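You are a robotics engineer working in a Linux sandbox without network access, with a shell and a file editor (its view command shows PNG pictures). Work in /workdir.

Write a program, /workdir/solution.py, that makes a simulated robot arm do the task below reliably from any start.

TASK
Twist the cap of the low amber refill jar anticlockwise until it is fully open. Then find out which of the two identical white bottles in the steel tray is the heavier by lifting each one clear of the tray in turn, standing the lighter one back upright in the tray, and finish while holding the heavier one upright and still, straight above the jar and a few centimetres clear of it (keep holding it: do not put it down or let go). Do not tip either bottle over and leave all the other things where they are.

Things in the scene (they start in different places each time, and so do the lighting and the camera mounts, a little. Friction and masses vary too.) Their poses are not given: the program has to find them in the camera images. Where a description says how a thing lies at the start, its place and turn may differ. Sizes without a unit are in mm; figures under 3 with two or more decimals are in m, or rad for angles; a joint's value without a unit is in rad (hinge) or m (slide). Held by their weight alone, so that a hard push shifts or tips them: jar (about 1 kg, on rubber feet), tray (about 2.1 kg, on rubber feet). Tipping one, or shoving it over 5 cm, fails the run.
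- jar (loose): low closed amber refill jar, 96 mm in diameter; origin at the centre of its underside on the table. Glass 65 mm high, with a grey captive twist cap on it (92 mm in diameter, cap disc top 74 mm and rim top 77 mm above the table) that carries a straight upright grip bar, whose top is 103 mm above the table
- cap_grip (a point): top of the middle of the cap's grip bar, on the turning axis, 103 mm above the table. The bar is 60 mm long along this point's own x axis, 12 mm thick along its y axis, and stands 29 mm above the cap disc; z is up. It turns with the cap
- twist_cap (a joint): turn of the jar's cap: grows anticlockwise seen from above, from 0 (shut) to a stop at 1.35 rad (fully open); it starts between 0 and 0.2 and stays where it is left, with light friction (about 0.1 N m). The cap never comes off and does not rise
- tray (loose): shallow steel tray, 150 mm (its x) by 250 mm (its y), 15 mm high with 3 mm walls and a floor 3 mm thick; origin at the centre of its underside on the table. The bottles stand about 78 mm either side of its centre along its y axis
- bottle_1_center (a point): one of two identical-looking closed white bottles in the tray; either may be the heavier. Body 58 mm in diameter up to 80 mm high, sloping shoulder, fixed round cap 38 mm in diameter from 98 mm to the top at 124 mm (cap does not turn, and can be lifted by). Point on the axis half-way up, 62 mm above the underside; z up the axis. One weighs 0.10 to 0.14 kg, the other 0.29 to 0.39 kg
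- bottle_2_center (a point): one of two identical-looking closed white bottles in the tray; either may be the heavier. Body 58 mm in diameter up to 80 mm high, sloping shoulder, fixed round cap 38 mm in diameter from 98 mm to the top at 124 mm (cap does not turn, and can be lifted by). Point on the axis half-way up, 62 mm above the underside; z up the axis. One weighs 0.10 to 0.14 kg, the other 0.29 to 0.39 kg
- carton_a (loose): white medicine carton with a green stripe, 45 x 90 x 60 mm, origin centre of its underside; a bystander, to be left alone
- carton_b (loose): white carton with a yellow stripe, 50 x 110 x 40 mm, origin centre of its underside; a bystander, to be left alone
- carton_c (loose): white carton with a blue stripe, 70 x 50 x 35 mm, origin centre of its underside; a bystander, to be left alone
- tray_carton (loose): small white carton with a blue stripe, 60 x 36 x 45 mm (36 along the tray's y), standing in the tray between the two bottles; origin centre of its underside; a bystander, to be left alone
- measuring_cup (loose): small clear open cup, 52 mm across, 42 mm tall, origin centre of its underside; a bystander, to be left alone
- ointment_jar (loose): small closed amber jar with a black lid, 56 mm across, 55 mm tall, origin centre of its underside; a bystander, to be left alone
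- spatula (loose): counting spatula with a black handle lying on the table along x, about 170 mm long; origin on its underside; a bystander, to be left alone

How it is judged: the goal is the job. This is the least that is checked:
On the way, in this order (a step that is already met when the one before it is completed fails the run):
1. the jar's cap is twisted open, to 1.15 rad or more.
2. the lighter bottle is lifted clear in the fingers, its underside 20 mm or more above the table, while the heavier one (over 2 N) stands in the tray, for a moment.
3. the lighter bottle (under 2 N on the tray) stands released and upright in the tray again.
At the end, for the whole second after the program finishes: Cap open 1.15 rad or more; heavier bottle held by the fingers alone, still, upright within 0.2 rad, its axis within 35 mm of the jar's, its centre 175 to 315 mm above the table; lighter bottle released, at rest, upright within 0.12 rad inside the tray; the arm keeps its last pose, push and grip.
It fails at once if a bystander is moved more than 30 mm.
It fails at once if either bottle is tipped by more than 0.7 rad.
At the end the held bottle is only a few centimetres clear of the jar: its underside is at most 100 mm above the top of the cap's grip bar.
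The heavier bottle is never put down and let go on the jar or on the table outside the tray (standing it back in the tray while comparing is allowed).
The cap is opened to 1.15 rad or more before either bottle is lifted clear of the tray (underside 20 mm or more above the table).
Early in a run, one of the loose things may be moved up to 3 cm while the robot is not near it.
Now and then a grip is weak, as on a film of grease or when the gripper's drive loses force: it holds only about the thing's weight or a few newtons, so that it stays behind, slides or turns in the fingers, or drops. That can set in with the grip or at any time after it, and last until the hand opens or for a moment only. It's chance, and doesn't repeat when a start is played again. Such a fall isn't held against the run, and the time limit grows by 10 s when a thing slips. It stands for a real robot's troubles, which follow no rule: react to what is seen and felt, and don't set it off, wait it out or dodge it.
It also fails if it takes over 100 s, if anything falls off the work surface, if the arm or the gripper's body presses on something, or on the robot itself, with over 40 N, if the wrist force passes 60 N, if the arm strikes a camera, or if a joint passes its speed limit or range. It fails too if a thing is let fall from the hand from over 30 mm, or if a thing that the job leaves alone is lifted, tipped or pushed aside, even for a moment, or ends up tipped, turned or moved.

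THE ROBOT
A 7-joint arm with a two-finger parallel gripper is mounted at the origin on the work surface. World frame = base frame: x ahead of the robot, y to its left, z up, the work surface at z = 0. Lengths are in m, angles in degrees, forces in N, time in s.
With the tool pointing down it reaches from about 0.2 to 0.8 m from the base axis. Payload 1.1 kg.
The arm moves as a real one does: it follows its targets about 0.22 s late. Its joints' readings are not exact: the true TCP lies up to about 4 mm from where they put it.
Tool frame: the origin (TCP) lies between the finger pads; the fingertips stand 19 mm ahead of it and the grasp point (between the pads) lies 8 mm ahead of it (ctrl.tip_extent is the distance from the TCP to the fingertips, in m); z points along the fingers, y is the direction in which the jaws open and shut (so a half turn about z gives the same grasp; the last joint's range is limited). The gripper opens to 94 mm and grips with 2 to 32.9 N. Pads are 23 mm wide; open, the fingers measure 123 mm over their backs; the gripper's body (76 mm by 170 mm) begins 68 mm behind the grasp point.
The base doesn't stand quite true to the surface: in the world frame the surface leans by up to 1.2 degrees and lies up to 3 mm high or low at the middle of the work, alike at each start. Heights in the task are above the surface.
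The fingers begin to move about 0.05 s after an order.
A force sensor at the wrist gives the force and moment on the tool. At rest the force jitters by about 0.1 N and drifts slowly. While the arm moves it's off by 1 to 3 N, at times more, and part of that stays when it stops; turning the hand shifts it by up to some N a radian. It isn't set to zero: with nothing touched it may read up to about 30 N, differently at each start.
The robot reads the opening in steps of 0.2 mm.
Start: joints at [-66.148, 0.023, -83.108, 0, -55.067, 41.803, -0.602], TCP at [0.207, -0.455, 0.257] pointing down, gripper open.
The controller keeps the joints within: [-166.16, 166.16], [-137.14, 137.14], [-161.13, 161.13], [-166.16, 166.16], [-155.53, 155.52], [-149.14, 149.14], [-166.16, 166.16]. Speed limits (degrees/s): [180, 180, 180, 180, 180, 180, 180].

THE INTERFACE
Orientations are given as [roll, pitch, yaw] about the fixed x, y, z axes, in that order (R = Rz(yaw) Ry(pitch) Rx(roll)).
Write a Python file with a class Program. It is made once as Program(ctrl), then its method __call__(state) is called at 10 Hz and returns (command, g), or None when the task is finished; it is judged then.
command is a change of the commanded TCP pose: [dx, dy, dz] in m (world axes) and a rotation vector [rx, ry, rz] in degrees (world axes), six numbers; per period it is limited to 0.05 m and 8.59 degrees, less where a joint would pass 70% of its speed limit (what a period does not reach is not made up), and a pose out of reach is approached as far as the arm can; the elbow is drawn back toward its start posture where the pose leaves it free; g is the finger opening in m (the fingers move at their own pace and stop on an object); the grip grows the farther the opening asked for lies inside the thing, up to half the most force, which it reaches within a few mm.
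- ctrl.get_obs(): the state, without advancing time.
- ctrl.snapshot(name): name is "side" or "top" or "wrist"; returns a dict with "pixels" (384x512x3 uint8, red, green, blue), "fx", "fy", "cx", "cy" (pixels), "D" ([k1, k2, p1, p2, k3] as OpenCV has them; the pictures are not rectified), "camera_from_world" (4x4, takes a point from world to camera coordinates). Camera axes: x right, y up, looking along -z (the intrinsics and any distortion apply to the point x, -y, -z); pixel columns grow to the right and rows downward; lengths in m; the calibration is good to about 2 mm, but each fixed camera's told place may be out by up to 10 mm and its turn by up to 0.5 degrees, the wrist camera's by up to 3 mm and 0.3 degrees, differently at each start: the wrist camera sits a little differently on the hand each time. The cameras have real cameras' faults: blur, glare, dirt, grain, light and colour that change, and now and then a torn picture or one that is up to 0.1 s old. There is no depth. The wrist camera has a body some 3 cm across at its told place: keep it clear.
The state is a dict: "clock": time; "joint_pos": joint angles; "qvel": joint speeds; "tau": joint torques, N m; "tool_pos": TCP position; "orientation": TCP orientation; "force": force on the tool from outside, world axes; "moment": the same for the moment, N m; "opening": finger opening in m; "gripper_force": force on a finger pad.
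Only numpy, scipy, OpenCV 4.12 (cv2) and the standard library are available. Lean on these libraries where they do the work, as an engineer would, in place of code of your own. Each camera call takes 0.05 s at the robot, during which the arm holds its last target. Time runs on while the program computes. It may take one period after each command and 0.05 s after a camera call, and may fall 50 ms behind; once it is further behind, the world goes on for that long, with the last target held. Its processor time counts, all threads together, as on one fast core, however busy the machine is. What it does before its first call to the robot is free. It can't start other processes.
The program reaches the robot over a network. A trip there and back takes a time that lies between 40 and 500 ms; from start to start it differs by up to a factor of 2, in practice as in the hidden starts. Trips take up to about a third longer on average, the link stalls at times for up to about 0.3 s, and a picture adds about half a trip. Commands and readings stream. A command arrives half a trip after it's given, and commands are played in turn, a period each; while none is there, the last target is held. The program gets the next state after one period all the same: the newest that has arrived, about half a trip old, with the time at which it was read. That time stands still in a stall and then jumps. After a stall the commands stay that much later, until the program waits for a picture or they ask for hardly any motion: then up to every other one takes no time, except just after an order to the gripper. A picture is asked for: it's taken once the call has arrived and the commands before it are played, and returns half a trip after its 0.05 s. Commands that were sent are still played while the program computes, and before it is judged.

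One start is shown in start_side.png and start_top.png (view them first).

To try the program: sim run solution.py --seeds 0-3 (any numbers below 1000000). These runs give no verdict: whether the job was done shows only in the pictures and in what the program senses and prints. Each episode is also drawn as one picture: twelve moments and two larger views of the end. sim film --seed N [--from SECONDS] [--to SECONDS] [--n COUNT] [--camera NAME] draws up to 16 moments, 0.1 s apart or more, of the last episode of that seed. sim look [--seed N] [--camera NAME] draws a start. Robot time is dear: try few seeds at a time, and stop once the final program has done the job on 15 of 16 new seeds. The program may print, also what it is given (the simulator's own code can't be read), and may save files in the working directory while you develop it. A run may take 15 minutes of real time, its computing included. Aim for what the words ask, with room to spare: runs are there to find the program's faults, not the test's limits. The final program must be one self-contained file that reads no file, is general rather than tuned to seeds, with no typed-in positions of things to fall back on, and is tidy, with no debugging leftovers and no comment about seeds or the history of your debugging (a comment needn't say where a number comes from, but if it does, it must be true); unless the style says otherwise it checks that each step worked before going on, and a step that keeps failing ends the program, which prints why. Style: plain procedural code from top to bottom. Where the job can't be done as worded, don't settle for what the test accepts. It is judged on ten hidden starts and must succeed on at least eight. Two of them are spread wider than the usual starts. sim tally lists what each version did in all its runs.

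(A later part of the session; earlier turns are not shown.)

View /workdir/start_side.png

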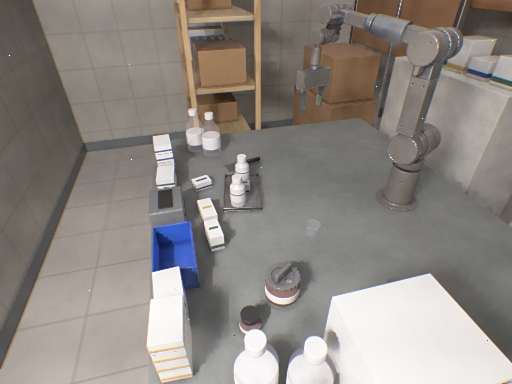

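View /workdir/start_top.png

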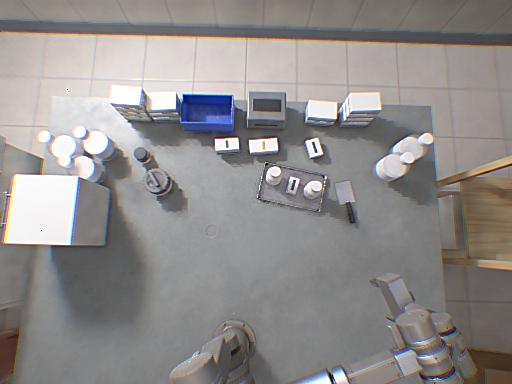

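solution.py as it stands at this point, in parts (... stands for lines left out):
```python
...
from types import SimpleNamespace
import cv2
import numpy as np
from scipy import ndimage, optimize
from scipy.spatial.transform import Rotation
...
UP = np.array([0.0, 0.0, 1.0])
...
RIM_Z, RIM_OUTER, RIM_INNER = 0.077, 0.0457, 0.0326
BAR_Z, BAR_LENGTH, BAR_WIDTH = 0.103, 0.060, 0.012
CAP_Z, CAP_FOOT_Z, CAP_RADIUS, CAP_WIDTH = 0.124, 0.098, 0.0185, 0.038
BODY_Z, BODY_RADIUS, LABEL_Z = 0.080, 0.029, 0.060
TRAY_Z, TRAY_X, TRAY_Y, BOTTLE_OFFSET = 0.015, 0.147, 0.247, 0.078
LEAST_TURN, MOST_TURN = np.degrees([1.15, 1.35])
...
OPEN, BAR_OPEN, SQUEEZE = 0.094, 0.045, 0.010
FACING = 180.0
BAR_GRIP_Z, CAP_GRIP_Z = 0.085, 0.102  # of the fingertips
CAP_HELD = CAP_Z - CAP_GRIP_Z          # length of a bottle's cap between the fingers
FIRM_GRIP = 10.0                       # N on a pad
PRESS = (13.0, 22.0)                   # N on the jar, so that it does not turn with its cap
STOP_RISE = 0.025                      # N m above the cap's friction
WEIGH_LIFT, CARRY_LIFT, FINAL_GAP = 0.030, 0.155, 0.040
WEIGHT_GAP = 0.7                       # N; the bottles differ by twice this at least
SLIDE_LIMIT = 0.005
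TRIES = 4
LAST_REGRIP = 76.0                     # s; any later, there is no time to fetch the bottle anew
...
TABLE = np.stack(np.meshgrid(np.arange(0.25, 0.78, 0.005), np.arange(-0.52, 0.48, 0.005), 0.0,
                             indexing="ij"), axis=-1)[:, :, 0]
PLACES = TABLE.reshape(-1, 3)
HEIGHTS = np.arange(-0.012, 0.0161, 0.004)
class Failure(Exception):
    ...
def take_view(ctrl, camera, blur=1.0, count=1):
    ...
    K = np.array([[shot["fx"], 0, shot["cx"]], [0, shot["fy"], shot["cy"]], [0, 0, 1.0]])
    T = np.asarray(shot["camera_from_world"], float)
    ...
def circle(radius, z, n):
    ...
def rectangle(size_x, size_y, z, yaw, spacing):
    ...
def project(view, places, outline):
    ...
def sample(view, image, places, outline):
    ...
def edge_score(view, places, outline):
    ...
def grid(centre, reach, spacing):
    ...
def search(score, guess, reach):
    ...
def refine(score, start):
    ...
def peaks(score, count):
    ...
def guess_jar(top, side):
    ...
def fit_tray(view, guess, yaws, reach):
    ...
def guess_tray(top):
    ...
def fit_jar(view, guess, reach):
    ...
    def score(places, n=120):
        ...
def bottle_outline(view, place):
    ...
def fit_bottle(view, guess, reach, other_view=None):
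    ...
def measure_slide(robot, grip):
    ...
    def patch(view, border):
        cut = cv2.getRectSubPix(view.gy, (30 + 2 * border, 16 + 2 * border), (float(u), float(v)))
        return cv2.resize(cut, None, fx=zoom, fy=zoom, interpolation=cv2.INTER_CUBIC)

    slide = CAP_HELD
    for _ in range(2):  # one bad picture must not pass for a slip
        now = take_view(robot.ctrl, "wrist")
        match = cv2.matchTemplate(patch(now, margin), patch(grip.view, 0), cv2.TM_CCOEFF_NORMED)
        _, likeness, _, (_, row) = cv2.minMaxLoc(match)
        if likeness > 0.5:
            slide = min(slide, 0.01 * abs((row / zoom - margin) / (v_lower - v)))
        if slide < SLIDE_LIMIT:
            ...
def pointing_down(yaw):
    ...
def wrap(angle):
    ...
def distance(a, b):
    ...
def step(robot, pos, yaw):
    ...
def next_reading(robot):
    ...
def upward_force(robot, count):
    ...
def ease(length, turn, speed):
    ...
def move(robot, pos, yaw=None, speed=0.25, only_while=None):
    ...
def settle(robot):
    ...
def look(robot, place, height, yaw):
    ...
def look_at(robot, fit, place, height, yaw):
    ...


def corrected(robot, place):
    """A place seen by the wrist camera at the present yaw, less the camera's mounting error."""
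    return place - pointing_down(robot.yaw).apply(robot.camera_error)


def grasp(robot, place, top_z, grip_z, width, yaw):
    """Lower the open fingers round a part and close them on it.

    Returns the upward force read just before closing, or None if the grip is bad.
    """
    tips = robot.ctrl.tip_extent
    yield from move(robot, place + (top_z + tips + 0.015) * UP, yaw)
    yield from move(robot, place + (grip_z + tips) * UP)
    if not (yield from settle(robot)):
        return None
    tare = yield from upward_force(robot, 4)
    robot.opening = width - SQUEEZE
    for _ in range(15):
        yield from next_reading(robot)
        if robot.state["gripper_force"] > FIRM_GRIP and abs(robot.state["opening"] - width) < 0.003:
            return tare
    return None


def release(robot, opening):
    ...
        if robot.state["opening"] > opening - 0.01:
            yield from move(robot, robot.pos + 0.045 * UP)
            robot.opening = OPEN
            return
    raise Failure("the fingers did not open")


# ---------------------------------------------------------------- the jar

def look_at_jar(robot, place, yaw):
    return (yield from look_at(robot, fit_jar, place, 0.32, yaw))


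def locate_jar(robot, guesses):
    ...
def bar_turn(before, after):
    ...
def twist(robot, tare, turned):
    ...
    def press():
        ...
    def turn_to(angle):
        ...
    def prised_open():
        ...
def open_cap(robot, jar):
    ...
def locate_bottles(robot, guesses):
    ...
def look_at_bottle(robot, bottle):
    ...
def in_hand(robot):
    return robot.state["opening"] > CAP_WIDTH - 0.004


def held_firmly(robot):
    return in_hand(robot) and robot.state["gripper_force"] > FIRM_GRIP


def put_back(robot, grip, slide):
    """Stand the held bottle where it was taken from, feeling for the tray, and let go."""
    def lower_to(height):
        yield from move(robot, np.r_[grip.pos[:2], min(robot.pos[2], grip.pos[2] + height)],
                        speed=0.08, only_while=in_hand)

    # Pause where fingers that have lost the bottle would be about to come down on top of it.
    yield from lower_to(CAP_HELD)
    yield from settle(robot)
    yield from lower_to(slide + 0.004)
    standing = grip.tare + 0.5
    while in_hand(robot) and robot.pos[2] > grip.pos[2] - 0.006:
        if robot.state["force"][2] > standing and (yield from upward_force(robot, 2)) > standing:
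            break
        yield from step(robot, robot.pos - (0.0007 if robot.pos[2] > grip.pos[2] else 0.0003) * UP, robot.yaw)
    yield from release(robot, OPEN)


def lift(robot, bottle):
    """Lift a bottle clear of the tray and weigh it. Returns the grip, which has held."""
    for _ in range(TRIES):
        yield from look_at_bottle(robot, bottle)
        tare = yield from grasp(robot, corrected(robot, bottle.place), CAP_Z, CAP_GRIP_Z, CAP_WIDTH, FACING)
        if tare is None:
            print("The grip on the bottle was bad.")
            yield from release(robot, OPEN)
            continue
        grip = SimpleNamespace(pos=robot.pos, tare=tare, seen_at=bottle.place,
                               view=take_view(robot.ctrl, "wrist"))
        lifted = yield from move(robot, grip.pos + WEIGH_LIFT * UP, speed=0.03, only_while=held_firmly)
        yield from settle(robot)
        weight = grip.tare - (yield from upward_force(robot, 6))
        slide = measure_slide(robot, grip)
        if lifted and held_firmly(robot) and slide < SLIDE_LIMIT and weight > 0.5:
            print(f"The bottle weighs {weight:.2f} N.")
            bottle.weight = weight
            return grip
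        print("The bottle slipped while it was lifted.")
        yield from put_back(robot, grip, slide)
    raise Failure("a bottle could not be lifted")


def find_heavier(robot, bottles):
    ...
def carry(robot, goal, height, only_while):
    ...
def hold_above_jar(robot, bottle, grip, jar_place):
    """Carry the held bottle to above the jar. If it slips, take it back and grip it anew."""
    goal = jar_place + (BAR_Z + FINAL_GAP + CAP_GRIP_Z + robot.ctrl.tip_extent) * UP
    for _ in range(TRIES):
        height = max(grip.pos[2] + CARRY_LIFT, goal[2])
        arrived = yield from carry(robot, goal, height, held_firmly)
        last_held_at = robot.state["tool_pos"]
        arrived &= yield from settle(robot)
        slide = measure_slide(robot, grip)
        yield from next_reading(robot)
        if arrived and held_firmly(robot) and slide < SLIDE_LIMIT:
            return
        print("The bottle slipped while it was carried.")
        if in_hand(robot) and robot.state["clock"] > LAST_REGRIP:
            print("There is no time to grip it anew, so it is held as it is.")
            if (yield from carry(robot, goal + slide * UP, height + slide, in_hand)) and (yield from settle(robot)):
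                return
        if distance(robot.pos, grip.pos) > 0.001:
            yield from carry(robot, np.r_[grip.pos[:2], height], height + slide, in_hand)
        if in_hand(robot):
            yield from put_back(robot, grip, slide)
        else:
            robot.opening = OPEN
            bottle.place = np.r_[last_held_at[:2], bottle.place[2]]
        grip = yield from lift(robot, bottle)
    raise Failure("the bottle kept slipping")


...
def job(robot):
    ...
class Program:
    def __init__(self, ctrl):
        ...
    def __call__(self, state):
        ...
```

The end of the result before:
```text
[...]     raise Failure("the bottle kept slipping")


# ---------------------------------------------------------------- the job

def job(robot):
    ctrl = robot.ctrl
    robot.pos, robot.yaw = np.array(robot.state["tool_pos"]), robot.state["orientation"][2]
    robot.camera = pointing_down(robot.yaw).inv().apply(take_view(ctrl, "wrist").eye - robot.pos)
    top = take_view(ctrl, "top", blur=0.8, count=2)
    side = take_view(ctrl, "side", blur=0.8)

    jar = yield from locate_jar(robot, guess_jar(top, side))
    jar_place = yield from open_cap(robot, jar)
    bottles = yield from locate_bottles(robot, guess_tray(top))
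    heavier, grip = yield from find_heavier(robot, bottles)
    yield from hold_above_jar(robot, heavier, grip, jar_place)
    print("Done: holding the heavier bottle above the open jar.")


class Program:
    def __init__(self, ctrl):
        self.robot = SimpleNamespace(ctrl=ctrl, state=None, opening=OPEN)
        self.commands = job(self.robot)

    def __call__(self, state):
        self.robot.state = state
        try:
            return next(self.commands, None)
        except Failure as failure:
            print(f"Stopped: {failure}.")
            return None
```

```bash
cd /workdir; sim run solution.py --seeds 100-107 > f1.txt; grep -v -E "printed" f1.txt
```

```text
seed 100: ran (60.65 s, 0.7 s of it while the program computed)
  peaks (forces smoothed over 0.04 s; joint_speed as a share of its limit): {'wrist_N': 15.2, 'joint_speed': 0.45}
    Cap turned by 70 degrees; its stop was felt.
    The bottle slipped while it was lifted.
    The bottle weighs 1.48 N.
    The bottle weighs 3.65 N.
    Done: holding the heavier bottle above the open jar.
seed 101: ran (61.61 s, 0.6 s of it while the program computed)
  peaks (forces smoothed over 0.04 s; joint_speed as a share of its limit): {'wrist_N': 14.77, 'joint_speed': 0.45}
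    Cap turned by 76 degrees; its stop was felt.
    The bottle weighs 3.76 N.
    The bottle weighs 1.45 N.
    The bottle weighs 3.73 N.
    Done: holding the heavier bottle above the open jar.
seed 102: ran (64.85 s, 0.97 s of it while the program computed)
  peaks (forces smoothed over 0.04 s; joint_speed as a share of its limit): {'wrist_N': 18.61, 'joint_speed': 0.47}
    Cap turned by 77 degrees; its stop was felt.
    The bottle weighs 4.06 N.
    The bottle weighs 1.25 N.
    The bottle weighs 4.11 N.
    Done: holding the heavier bottle above the open jar.
seed 103: ran (59.99 s, 0.49 s of it while the program computed)
  peaks (forces smoothed over 0.04 s; joint_speed as a share of its limit): {'wrist_N': 15.8, 'joint_speed': 0.46}
    Cap turned by 70 degrees; its stop was felt.
    The bottle weighs 3.87 N.
    The bottle weighs 1.53 N.
    The bottle weighs 4.12 N.
    Done: holding the heavier bottle above the open jar.
seed 104: ran (61.73 s, 0.59 s of it while the program computed)
  peaks (forces smoothed over 0.04 s; joint_speed as a share of its limit): {'wrist_N': 14.61, 'joint_speed': 0.45}
    Cap turned by 79 degrees; its stop was felt.
    The bottle weighs 3.96 N.
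    The bottle weighs 1.69 N.
    The bottle weighs 3.92 N.
    Done: holding the heavier bottle above the open jar.
seed 105: ran (63.18 s, 0.64 s of it while the program computed)
  peaks (forces smoothed over 0.04 s; joint_speed as a share of its limit): {'wrist_N': 15.12, 'joint_speed': 0.46}
    Cap turned by 77 degrees; its stop was felt.
    The bottle slipped while it was lifted.
    The bottle weighs 1.16 N.
    The bottle weighs 3.93 N.
    Done: holding the heavier bottle above the open jar.
seed 106: ran (61.59 s, 0.57 s of it while the program computed)
  peaks (forces smoothed over 0.04 s; joint_speed as a share of its limit): {'wrist_N': 14.82, 'joint_speed': 0.46}
    Cap turned by 69 degrees; its stop was felt.
    The bottle weighs 3.81 N.
    The bottle weighs 1.40 N.
    The bottle weighs 3.81 N.
    Done: holding the heavier bottle above the open jar.
seed 107: ran (91.07 s, 0.96 s of it while the program computed)
  peaks (forces smoothed over 0.04 s; joint_speed as a share of its limit): {'wrist_N': 14.37, 'joint_speed': 0.46}
    Cap turned by 76 degrees; its stop was felt.
    The bottle weighs 3.84 N.
    The bottle weighs 1.11 N.
    The bottle slipped while it was lifted.
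    The bottle slipped while it was lifted.
    The bottle slipped while it was lifted.
    The bottle weighs 3.93 N.
    Done: holding the heavier bottle above the open jar.
seed 100 drawn, picture: /workdir/pics/film_65_100.png
seed 101 drawn, picture: /workdir/pics/film_65_101.png
seed 102 drawn, picture: /workdir/pics/film_65_102.png
seed 103 drawn, picture: /workdir/pics/film_65_103.png
seed 104 drawn, picture: /workdir/pics/film_65_104.png
seed 105 drawn, picture: /workdir/pics/film_65_105.png
seed 106 drawn, picture: /workdir/pics/film_65_106.png
seed 107 drawn, picture: /workdir/pics/film_65_107.png
8 run
```

```bash
cd /workdir; sim film --seed 107 --from 52 --to 84 --n 16 --camera wrist
```

View /workdir/pics/film_65_107.png

```text
picture: /workdir/pics/part_1_107.png
```

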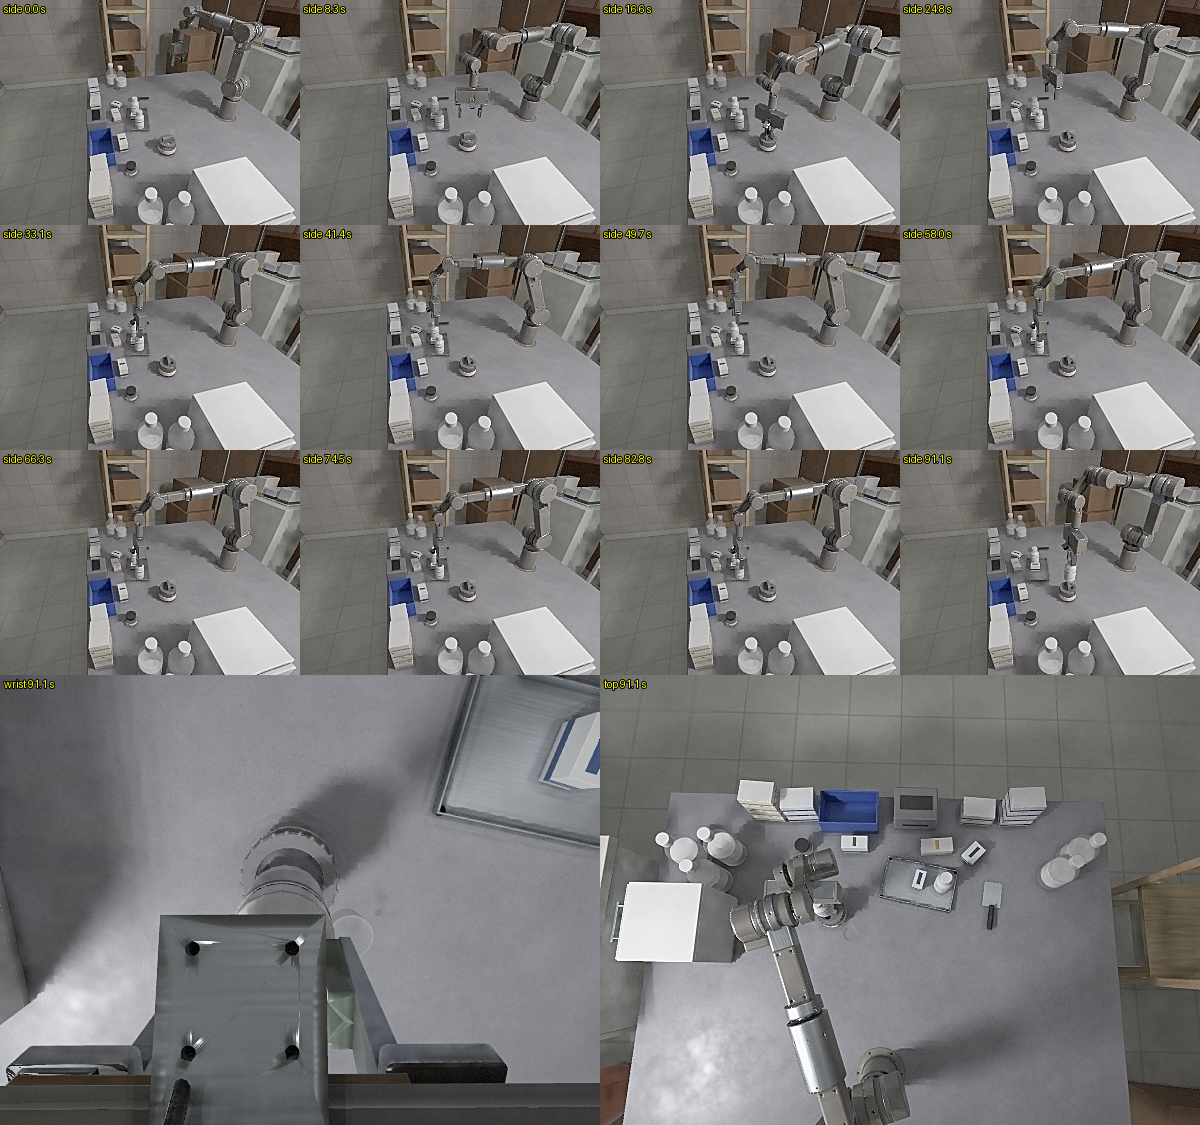

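View /workdir/pics/part_1_107.png

```bash
cd /workdir; sed 's/^        if slide < SLIDE_LIMIT:$/        print("DBG slide %.1f like %.2f col %.1f" % (slide*1000, likeness, _c\/zoom-margin))\n        if slide < SLIDE_LIMIT:/; s/(_, row) = cv2/(_c, row) = cv2/' solution.py | cat - devtail.py > dev.py; sim run dev.py --seeds 107
```

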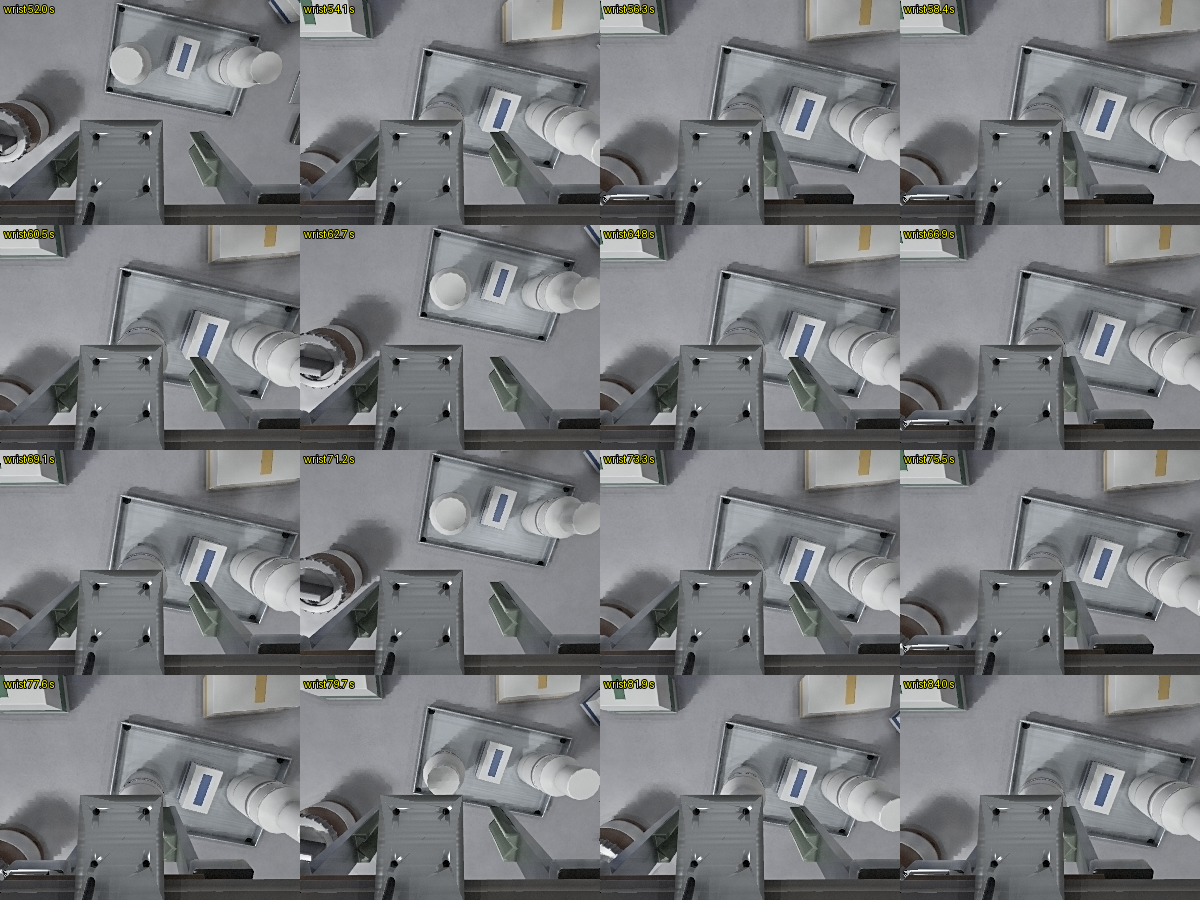

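```text
seed 107: ran (62.72 s, 0.44 s of it while the program computed)
  peaks (forces smoothed over 0.04 s; joint_speed as a share of its limit): {'wrist_N': 14.53, 'joint_speed': 0.46}
  printed:
    data/r_1799221439807556.pkl
    Cap turned by 76 degrees; its stop was felt.
    DBG slide 0.0 like 0.97 col 0.2
    The bottle weighs 3.98 N.
    DBG slide 0.0 like 0.94 col 0.5
    The bottle weighs 1.21 N.
    DBG slide 0.0 like 0.97 col 0.2
    The bottle weighs 3.99 N.
    DBG slide 0.0 like 0.96 col -0.2
    Done: holding the heavier bottle above the open jar.
seed 107 drawn, picture: /workdir/pics/film_66_107.png
1 run
```

```bash
cd /workdir; python3 - <<'E'
s=open('solution.py').read()
def between(a,b,new):
    global s
    i=s.index(a); j=s.index(b,i); s=s[:i]+new+s[j:]
def rep(a,b):
    global s
    assert s.count(a)==1,(a,s.count(a)); s=s.replace(a,b)
between('def grasp(','# ---------------------------------------------------------------- the jar','''def open_fingers(robot, opening):
    """Open the fingers and see that they did."""
    robot.opening = opening
    for _ in range(30):
        yield from next_reading(robot)
        if robot.state["opening"] > opening - 0.01:
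            return
    raise Failure("the fingers did not open")


def close_fingers(robot, width):
    """Close the fingers on a part of known width. Returns the least pad force felt on it."""
    robot.opening = width - SQUEEZE
    forces = []
    for _ in range(20):
        yield from next_reading(robot)
        if abs(robot.state["opening"] - width) < 0.003:
            forces.append(robot.state["gripper_force"])
        if len(forces) == 5:
            return min(forces[2:])
    return 0.0


def grasp(robot, place, top_z, grip_z, width, yaw):
    """Lower the open fingers round a part and close them on it, anew if the grip feels weak.

    Returns the upward force read just before closing, or None if there is no firm grip.
    """
    tips = robot.ctrl.tip_extent
    yield from move(robot, place + (top_z + tips + 0.015) * UP, yaw)
    yield from move(robot, place + (grip_z + tips) * UP)
    if not (yield from settle(robot)):
        return None
    tare = yield from upward_force(robot, 4)
    for _ in range(3):
        force = yield from close_fingers(robot, width)
        if force > FIRM_GRIP:
            return tare
        print(f"The grip is weak: {force:.1f} N on the pads.")
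        yield from open_fingers(robot, width + 0.025)
    return None


def release(robot, opening):
    """Let go and rise clear."""
    yield from open_fingers(robot, opening)
    yield from move(robot, robot.pos + 0.045 * UP)
    robot.opening = OPEN


''')
rep('''            print("The grip on the bottle was bad.")
''','''            print("The bottle could not be gripped.")
''')
rep('''        print("The bottle slipped while it was lifted.")
''','''        report_slip(robot, "lifting", slide)
''')
rep('''        print("The bottle slipped while it was carried.")
''','''        report_slip(robot, "carrying", slide)
''')
rep('''def put_back(''','''def report_slip(robot, action, slide):
    outcome = f"slid {1000 * slide:.0f} mm" if in_hand(robot) else "left the fingers"
    print(f"The grip gave way while {action}: the bottle {outcome}, {robot.state['gripper_force']:.1f} N on the pads.")


def put_back(''')
rep("robot.pos[2] > grip.pos[2] - 0.006","robot.pos[2] > grip.pos[2] - 0.004")
open('solution.py','w').write(s)
E
awk 'length>120' solution.py; sim run solution.py --seeds 200-207 > f2.txt; grep -v -E "printed" f2.txt
```

```text
seed 200: ran (67.56 s, 0.26 s of it while the program computed)
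  peaks (forces smoothed over 0.04 s; joint_speed as a share of its limit): {'wrist_N': 15.4, 'joint_speed': 0.45}
    Cap turned by 76 degrees; its stop was felt.
    The bottle weighs 3.88 N.
    The bottle weighs 1.46 N.
    The bottle weighs 3.78 N.
    Done: holding the heavier bottle above the open jar.
seed 201: ran (53.71 s, 1.12 s of it while the program computed)
  peaks (forces smoothed over 0.04 s; joint_speed as a share of its limit): {'wrist_N': 14.47, 'joint_speed': 0.47}
    Cap turned by 76 degrees; its stop was felt.
    The bottle weighs 1.46 N.
    The bottle weighs 3.18 N.
    Done: holding the heavier bottle above the open jar.
seed 202: ran (68.44 s, 0.92 s of it while the program computed)
  peaks (forces smoothed over 0.04 s; joint_speed as a share of its limit): {'wrist_N': 15.13, 'joint_speed': 0.47}
    Cap turned by 77 degrees; its stop was felt.
    The bottle weighs 3.65 N.
    The bottle weighs 1.39 N.
    The bottle weighs 3.76 N.
    Done: holding the heavier bottle above the open jar.
seed 203: ran (52.43 s, 0.38 s of it while the program computed)
  peaks (forces smoothed over 0.04 s; joint_speed as a share of its limit): {'wrist_N': 14.6, 'joint_speed': 0.46}
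    Cap turned by 81 degrees; its stop was felt.
    The bottle weighs 1.33 N.
    The bottle weighs 3.30 N.
    Done: holding the heavier bottle above the open jar.
seed 204: ran (54.46 s, 0.36 s of it while the program computed)
  peaks (forces smoothed over 0.04 s; joint_speed as a share of its limit): {'wrist_N': 14.58, 'joint_speed': 0.45}
    Cap turned by 82 degrees; its stop was felt.
    The bottle weighs 1.33 N.
    The bottle weighs 3.38 N.
    Done: holding the heavier bottle above the open jar.
seed 205: ran (53.44 s, 0.36 s of it while the program computed)
  peaks (forces smoothed over 0.04 s; joint_speed as a share of its limit): {'wrist_N': 14.19, 'joint_speed': 0.45}
    Cap turned by 79 degrees; its stop was felt.
    The bottle weighs 1.16 N.
    The bottle weighs 3.45 N.
    Done: holding the heavier bottle above the open jar.
seed 206: ran (50.64 s, 0.44 s of it while the program computed)
  peaks (forces smoothed over 0.04 s; joint_speed as a share of its limit): {'wrist_N': 13.8, 'joint_speed': 0.46}
    Cap turned by 73 degrees; its stop was felt.
    The bottle weighs 1.38 N.
    The bottle weighs 3.74 N.
    Done: holding the heavier bottle above the open jar.
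seed 207: ran (64.43 s, 1.04 s of it while the program computed)
  peaks (forces smoothed over 0.04 s; joint_speed as a share of its limit): {'wrist_N': 14.95, 'joint_speed': 0.46}
    Cap turned by 72 degrees; its stop was felt.
    The bottle weighs 3.34 N.
    The bottle weighs 1.45 N.
    The grip is weak: 6.7 N on the pads.
    The bottle weighs 3.26 N.
    Done: holding the heavier bottle above the open jar.
seed 200 drawn, picture: /workdir/pics/film_74_200.png
seed 201 drawn, picture: /workdir/pics/film_74_201.png
seed 202 drawn, picture: /workdir/pics/film_74_202.png
seed 203 drawn, picture: /workdir/pics/film_74_203.png
seed 204 drawn, picture: /workdir/pics/film_74_204.png
seed 205 drawn, picture: /workdir/pics/film_74_205.png
seed 206 drawn, picture: /workdir/pics/film_74_206.png
seed 207 drawn, picture: /workdir/pics/film_74_207.png
8 run
```

```bash
cd /workdir; sim run solution.py --seeds 208-215 > f3.txt; grep -v -E "printed|drawn" f3.txt; python3 - <<'E'
import re,cv2,numpy as np
fs=re.findall(r'/workdir/pics/\S+png',open('f2.txt').read()+open('f3.txt').read())
t=[]
for f in fs:
    im=cv2.imread(f); side=cv2.resize(im[500:640,980:1140],(240,210),interpolation=cv2.INTER_CUBIC); top=cv2.resize(im[790:1000,740:1020],(280,210))
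    x=np.hstack([side,top]); cv2.putText(x,f[-7:-4],(4,18),0,.6,(0,255,255),2); t.append(x)
cv2.imwrite('m1.png',np.vstack([np.hstack(t[i:i+4]) for i in range(0,16,4)]))
E
```

View /workdir/m1.png

```text
seed 208: ran (52.4 s, 0.67 s of it while the program computed)
  peaks (forces smoothed over 0.04 s; joint_speed as a share of its limit): {'wrist_N': 15.17, 'joint_speed': 0.46}
    Cap turned by 71 degrees; its stop was felt.
    The bottle weighs 1.48 N.
    The bottle weighs 3.91 N.
    Done: holding the heavier bottle above the open jar.
seed 209: ran (65.89 s, 0.59 s of it while the program computed)
  peaks (forces smoothed over 0.04 s; joint_speed as a share of its limit): {'wrist_N': 15.07, 'joint_speed': 0.46}
    Cap turned by 78 degrees; its stop was felt.
    The bottle weighs 3.95 N.
    The bottle weighs 1.08 N.
    The bottle weighs 3.86 N.
    Done: holding the heavier bottle above the open jar.
seed 210: ran (54.66 s, 0.7 s of it while the program computed)
  peaks (forces smoothed over 0.04 s; joint_speed as a share of its limit): {'wrist_N': 15.66, 'joint_speed': 0.45}
    Cap turned by 82 degrees; its stop was felt.
    The bottle weighs 1.46 N.
    The bottle weighs 3.69 N.
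    Done: holding the heavier bottle above the open jar.
seed 211: ran (66.95 s, 0.53 s of it while the program computed)
  peaks (forces smoothed over 0.04 s; joint_speed as a share of its limit): {'wrist_N': 14.13, 'joint_speed': 0.45}
    Cap turned by 78 degrees; its stop was felt.
    The bottle weighs 3.98 N.
    The grip is weak: 9.4 N on the pads.
    The bottle weighs 1.32 N.
    The bottle weighs 4.20 N.
    Done: holding the heavier bottle above the open jar.
seed 212: ran (53.0 s, 0.25 s of it while the program computed)
  peaks (forces smoothed over 0.04 s; joint_speed as a share of its limit): {'wrist_N': 16.57, 'joint_speed': 0.45}
    Cap turned by 79 degrees; its stop was felt.
    The bottle weighs 1.50 N.
    The bottle weighs 3.99 N.
    Done: holding the heavier bottle above the open jar.
seed 213: ran (50.86 s, 0.3 s of it while the program computed)
  peaks (forces smoothed over 0.04 s; joint_speed as a share of its limit): {'wrist_N': 16.1, 'joint_speed': 0.46}
    Cap turned by 76 degrees; its stop was felt.
    The bottle weighs 1.46 N.
    The bottle weighs 3.93 N.
    Done: holding the heavier bottle above the open jar.
seed 214: ran (52.23 s, 0.47 s of it while the program computed)
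  peaks (forces smoothed over 0.04 s; joint_speed as a share of its limit): {'wrist_N': 16.5, 'joint_speed': 0.48}
    Cap turned by 75 degrees; its stop was felt.
    The bottle weighs 1.43 N.
    The bottle weighs 3.34 N.
    Done: holding the heavier bottle above the open jar.
seed 215: ran (66.23 s, 0.3 s of it while the program computed)
  peaks (forces smoothed over 0.04 s; joint_speed as a share of its limit): {'wrist_N': 17.84, 'joint_speed': 0.45}
    Cap turned by 74 degrees; its stop was felt.
    The bottle weighs 3.34 N.
    The bottle weighs 1.63 N.
    The bottle weighs 3.36 N.
    Done: holding the heavier bottle above the open jar.
8 run
```

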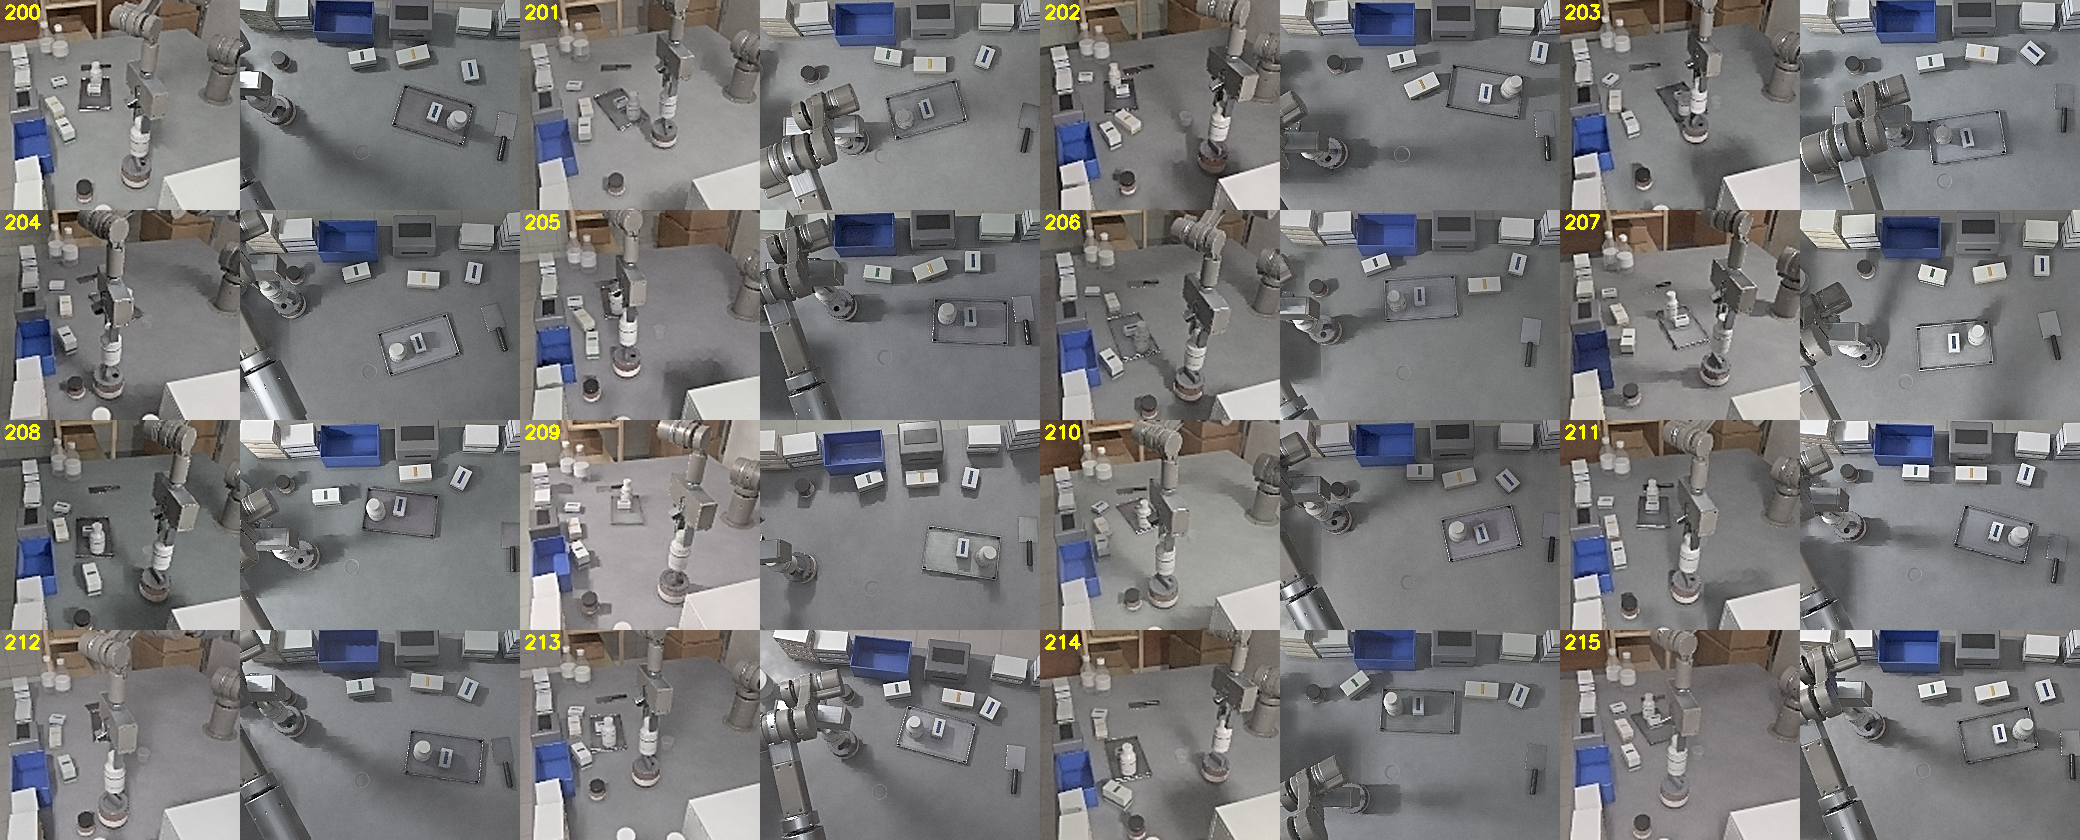

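```bash
cd /workdir; sim tally | tail -25; mkdir -p scratch; mv dev*.py probe*.py t[0-9].py v1.py vis.py lib.py pl.py plot.py inject.py m1.png m2.png o.txt f[123].txt data scratch/; rm -rf __pycache__; grep -n -i -E "DBG|seed|open\(|pickle" solution.py; ls
```

```text
versions 1-4: 27 runs
version 5, dev.py: 2 runs, on seeds 0-1; peak wrist force 8 N, highest fall 0 mm, largest shift of a thing to be left alone 453 mm
version 6, dev.py: 4 runs, on seeds 0-3; peak wrist force 16 N, highest fall 0 mm, largest shift of a thing to be left alone 456 mm
version 7, dev.py: 8 runs, on seeds 4-11; peak wrist force 15 N, highest fall 0 mm, largest shift of a thing to be left alone 562 mm
version 8, dev.py: 8 runs, on seeds 12-19; peak wrist force 14 N, highest fall 0 mm, largest shift of a thing to be left alone 680 mm
version 9, dev_bar.py: 1 runs, on seeds 19; peak wrist force 14 N, highest fall 0 mm, largest shift of a thing to be left alone 541 mm
version 10, dev_rise.py: 1 runs, on seeds 13; peak wrist force 14 N, highest fall 50 mm, largest shift of a thing to be left alone 680 mm
version 11, dev_blip.py: 1 runs, on seeds 4; peak wrist force 16 N, highest fall 0 mm, largest shift of a thing to be left alone 422 mm
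version 12, dev_over.py: 1 runs, on seeds 18; peak wrist force 15 N, highest fall 128 mm, largest shift of a thing to be left alone 658 mm
version 13, dev.py: 4 runs, on seeds 20-23; peak wrist force 18 N, highest fall 0 mm, largest shift of a thing to be left alone 586 mm
version 14, solution.py: 8 runs, on seeds 100-107; peak wrist force 19 N, highest fall 0 mm, largest shift of a thing to be left alone 564 mm
version 15, dev.py: 1 runs, on seeds 107; peak wrist force 14 N, highest fall 0 mm, largest shift of a thing to be left alone 282 mm
version 16, solution.py as it stands: 16 runs, on seeds 200-215; peak wrist force 18 N, highest fall 0 mm, largest shift of a thing to be left alone 622 mm
442:    def prised_open():
452:        if prised_open():
458:        if prised_open():
pics
scratch
solution.py
start_side.png
start_top.png
```

```bash
cd /workdir; python3 - <<'E'
import pickle,glob,numpy as np
for f in sorted(glob.glob('scratch/data/r_*.pkl')):
    log,_=pickle.load(open(f,'rb'))
    g=[i for i in range(1,len(log)) if log[i][0]['gripper_force']>5 and log[i][0]['opening']>.03 and log[i-3][0]['opening']>.05 and log[i][0]['clock']>20]
    p=log[g[-1]][0]['tool_pos']; print(f[-12:-4],round(1000*max(np.linalg.norm(l[0]['tool_pos']-p) for l in log[g[-1]:])),end=' | ')
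E
echo; for s in $(seq 200 215); do sim film --seed $s --from 12 --n 2 --camera top; done > scratch/p.txt; head -2 scratch/p.txt; python3 - <<'E'
import re,cv2,numpy as np
t=[]
for f in re.findall(r'/workdir/pics/\S+png',open('/workdir/scratch/p.txt').read()):
    im=cv2.imread(f); h,w=im.shape[:2]; fw=round(h*4/3); a,b=im[:,:fw],im[:,fw:2*fw]
    ga,gb=[cv2.cvtColor(x,cv2.COLOR_BGR2GRAY) for x in (a,b)]
    o=np.dstack([ga,ga,gb])[int(h*.22):int(h*.68),int(fw*.22):int(fw*.78)]; t.append(cv2.resize(o,(500,308),interpolation=cv2.INTER_CUBIC))
print(im.shape); cv2.imwrite('/workdir/scratch/m1.png',np.vstack([np.hstack(t[i:i+4]) for i in range(0,16,4)]))
E
```

View /workdir/scratch/m1.png

```text
44695364 350 | 44695402 452 | 26377834 458 | 26382098 385 | 26390211 456 | 26392305 222 | 10633541 325 | 10644815 400 | 10659547 423 | 10661488 531 | 69966484 406 | 72436281 390 | 94648603 220 | 03075096 564 | 54909397 262 | 54927988 440 | 54931245 681 | 55188868 239 | 35755175 503 | 49318869 313 | 56789684 659 | 67878154 543 | 56511521 544 | 29529200 680 | 64821681 424 | 47302963 319 | 40058144 588 | 40062177 262 | 40063686 384 | 40229130 572 | 39807556 286 | 
picture: /workdir/pics/part_2_200.png
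picture: /workdir/pics/part_3_201.png
(450, 1200, 3)
```

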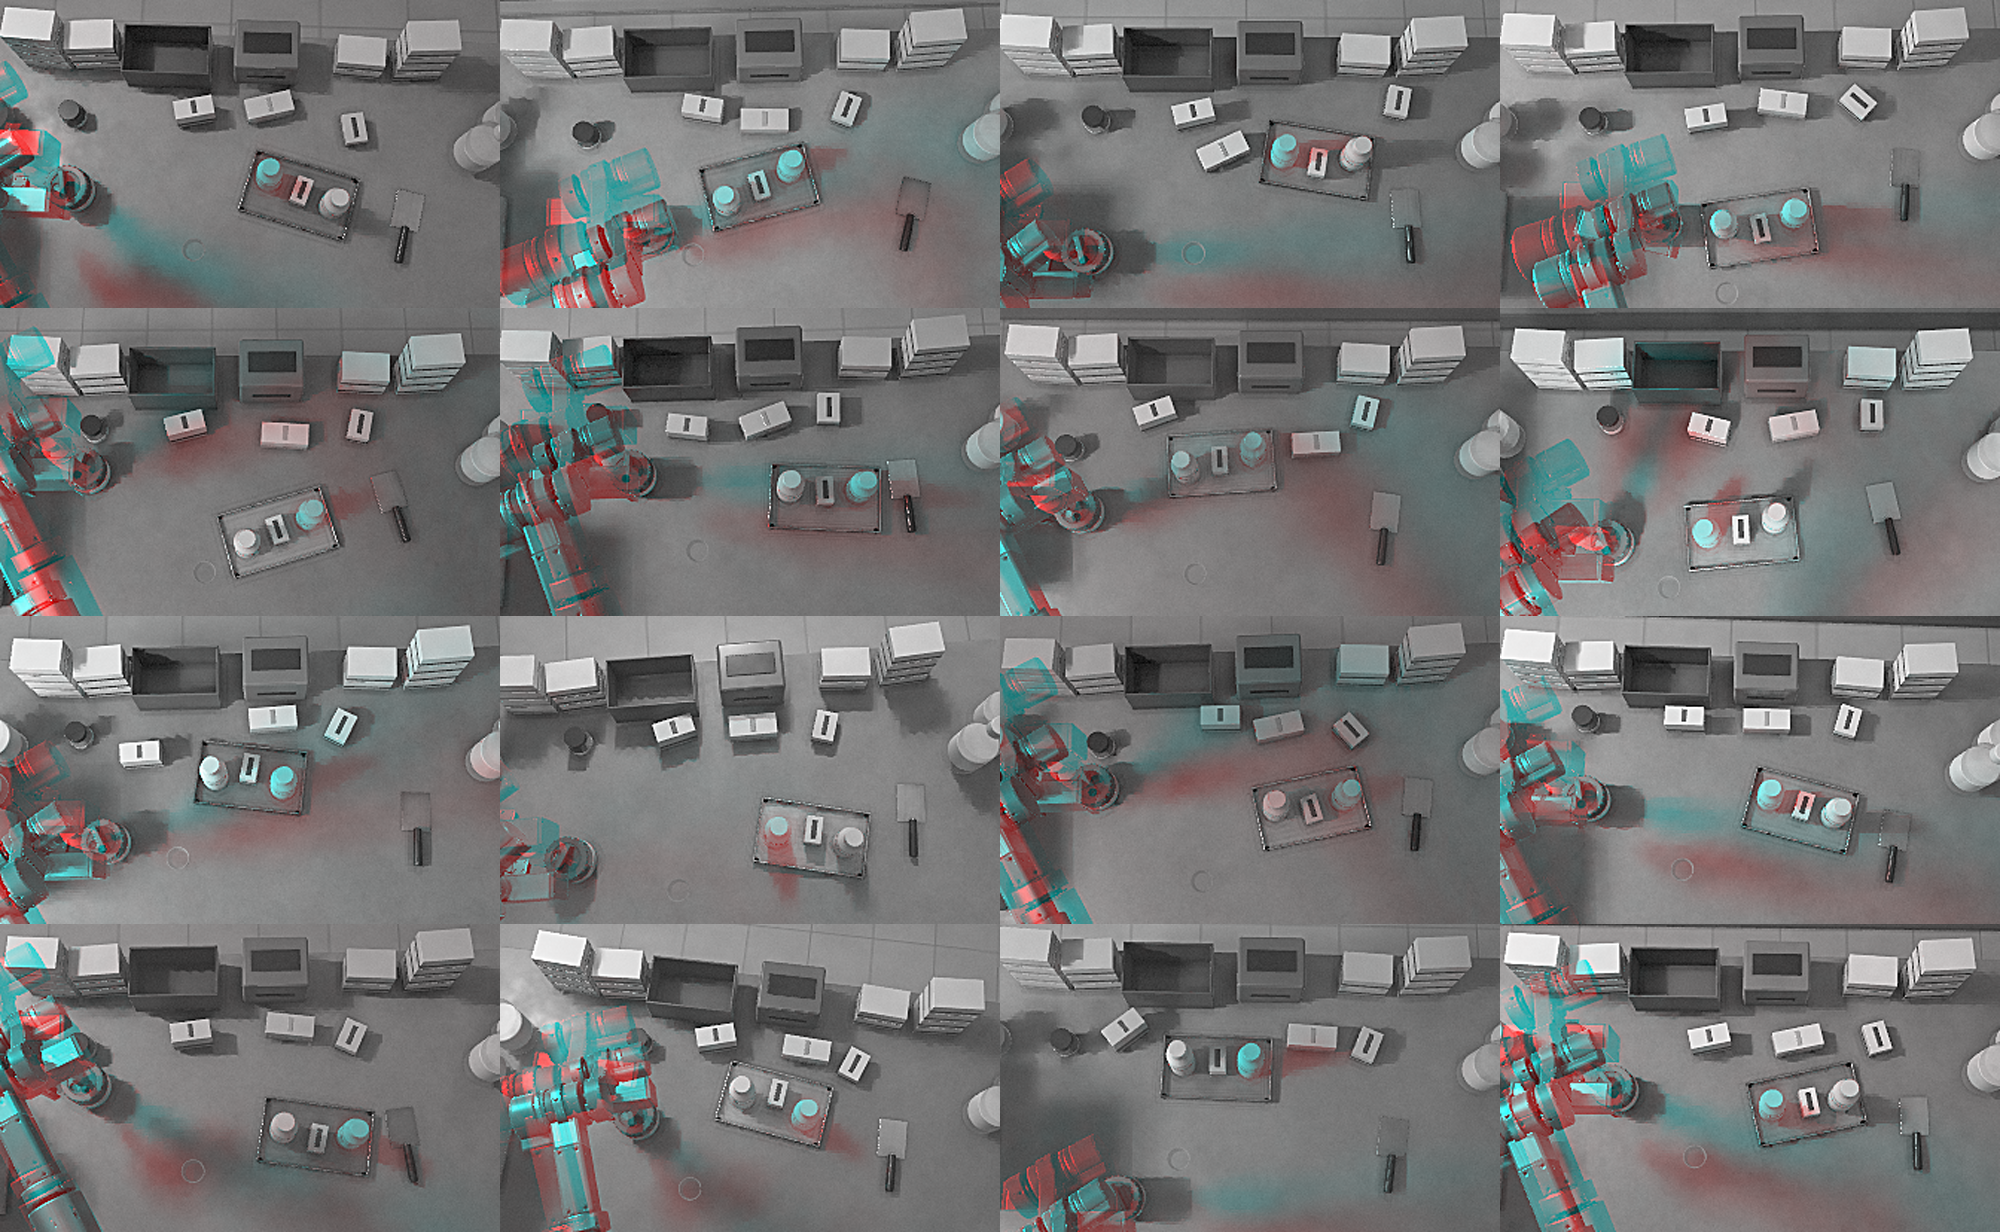

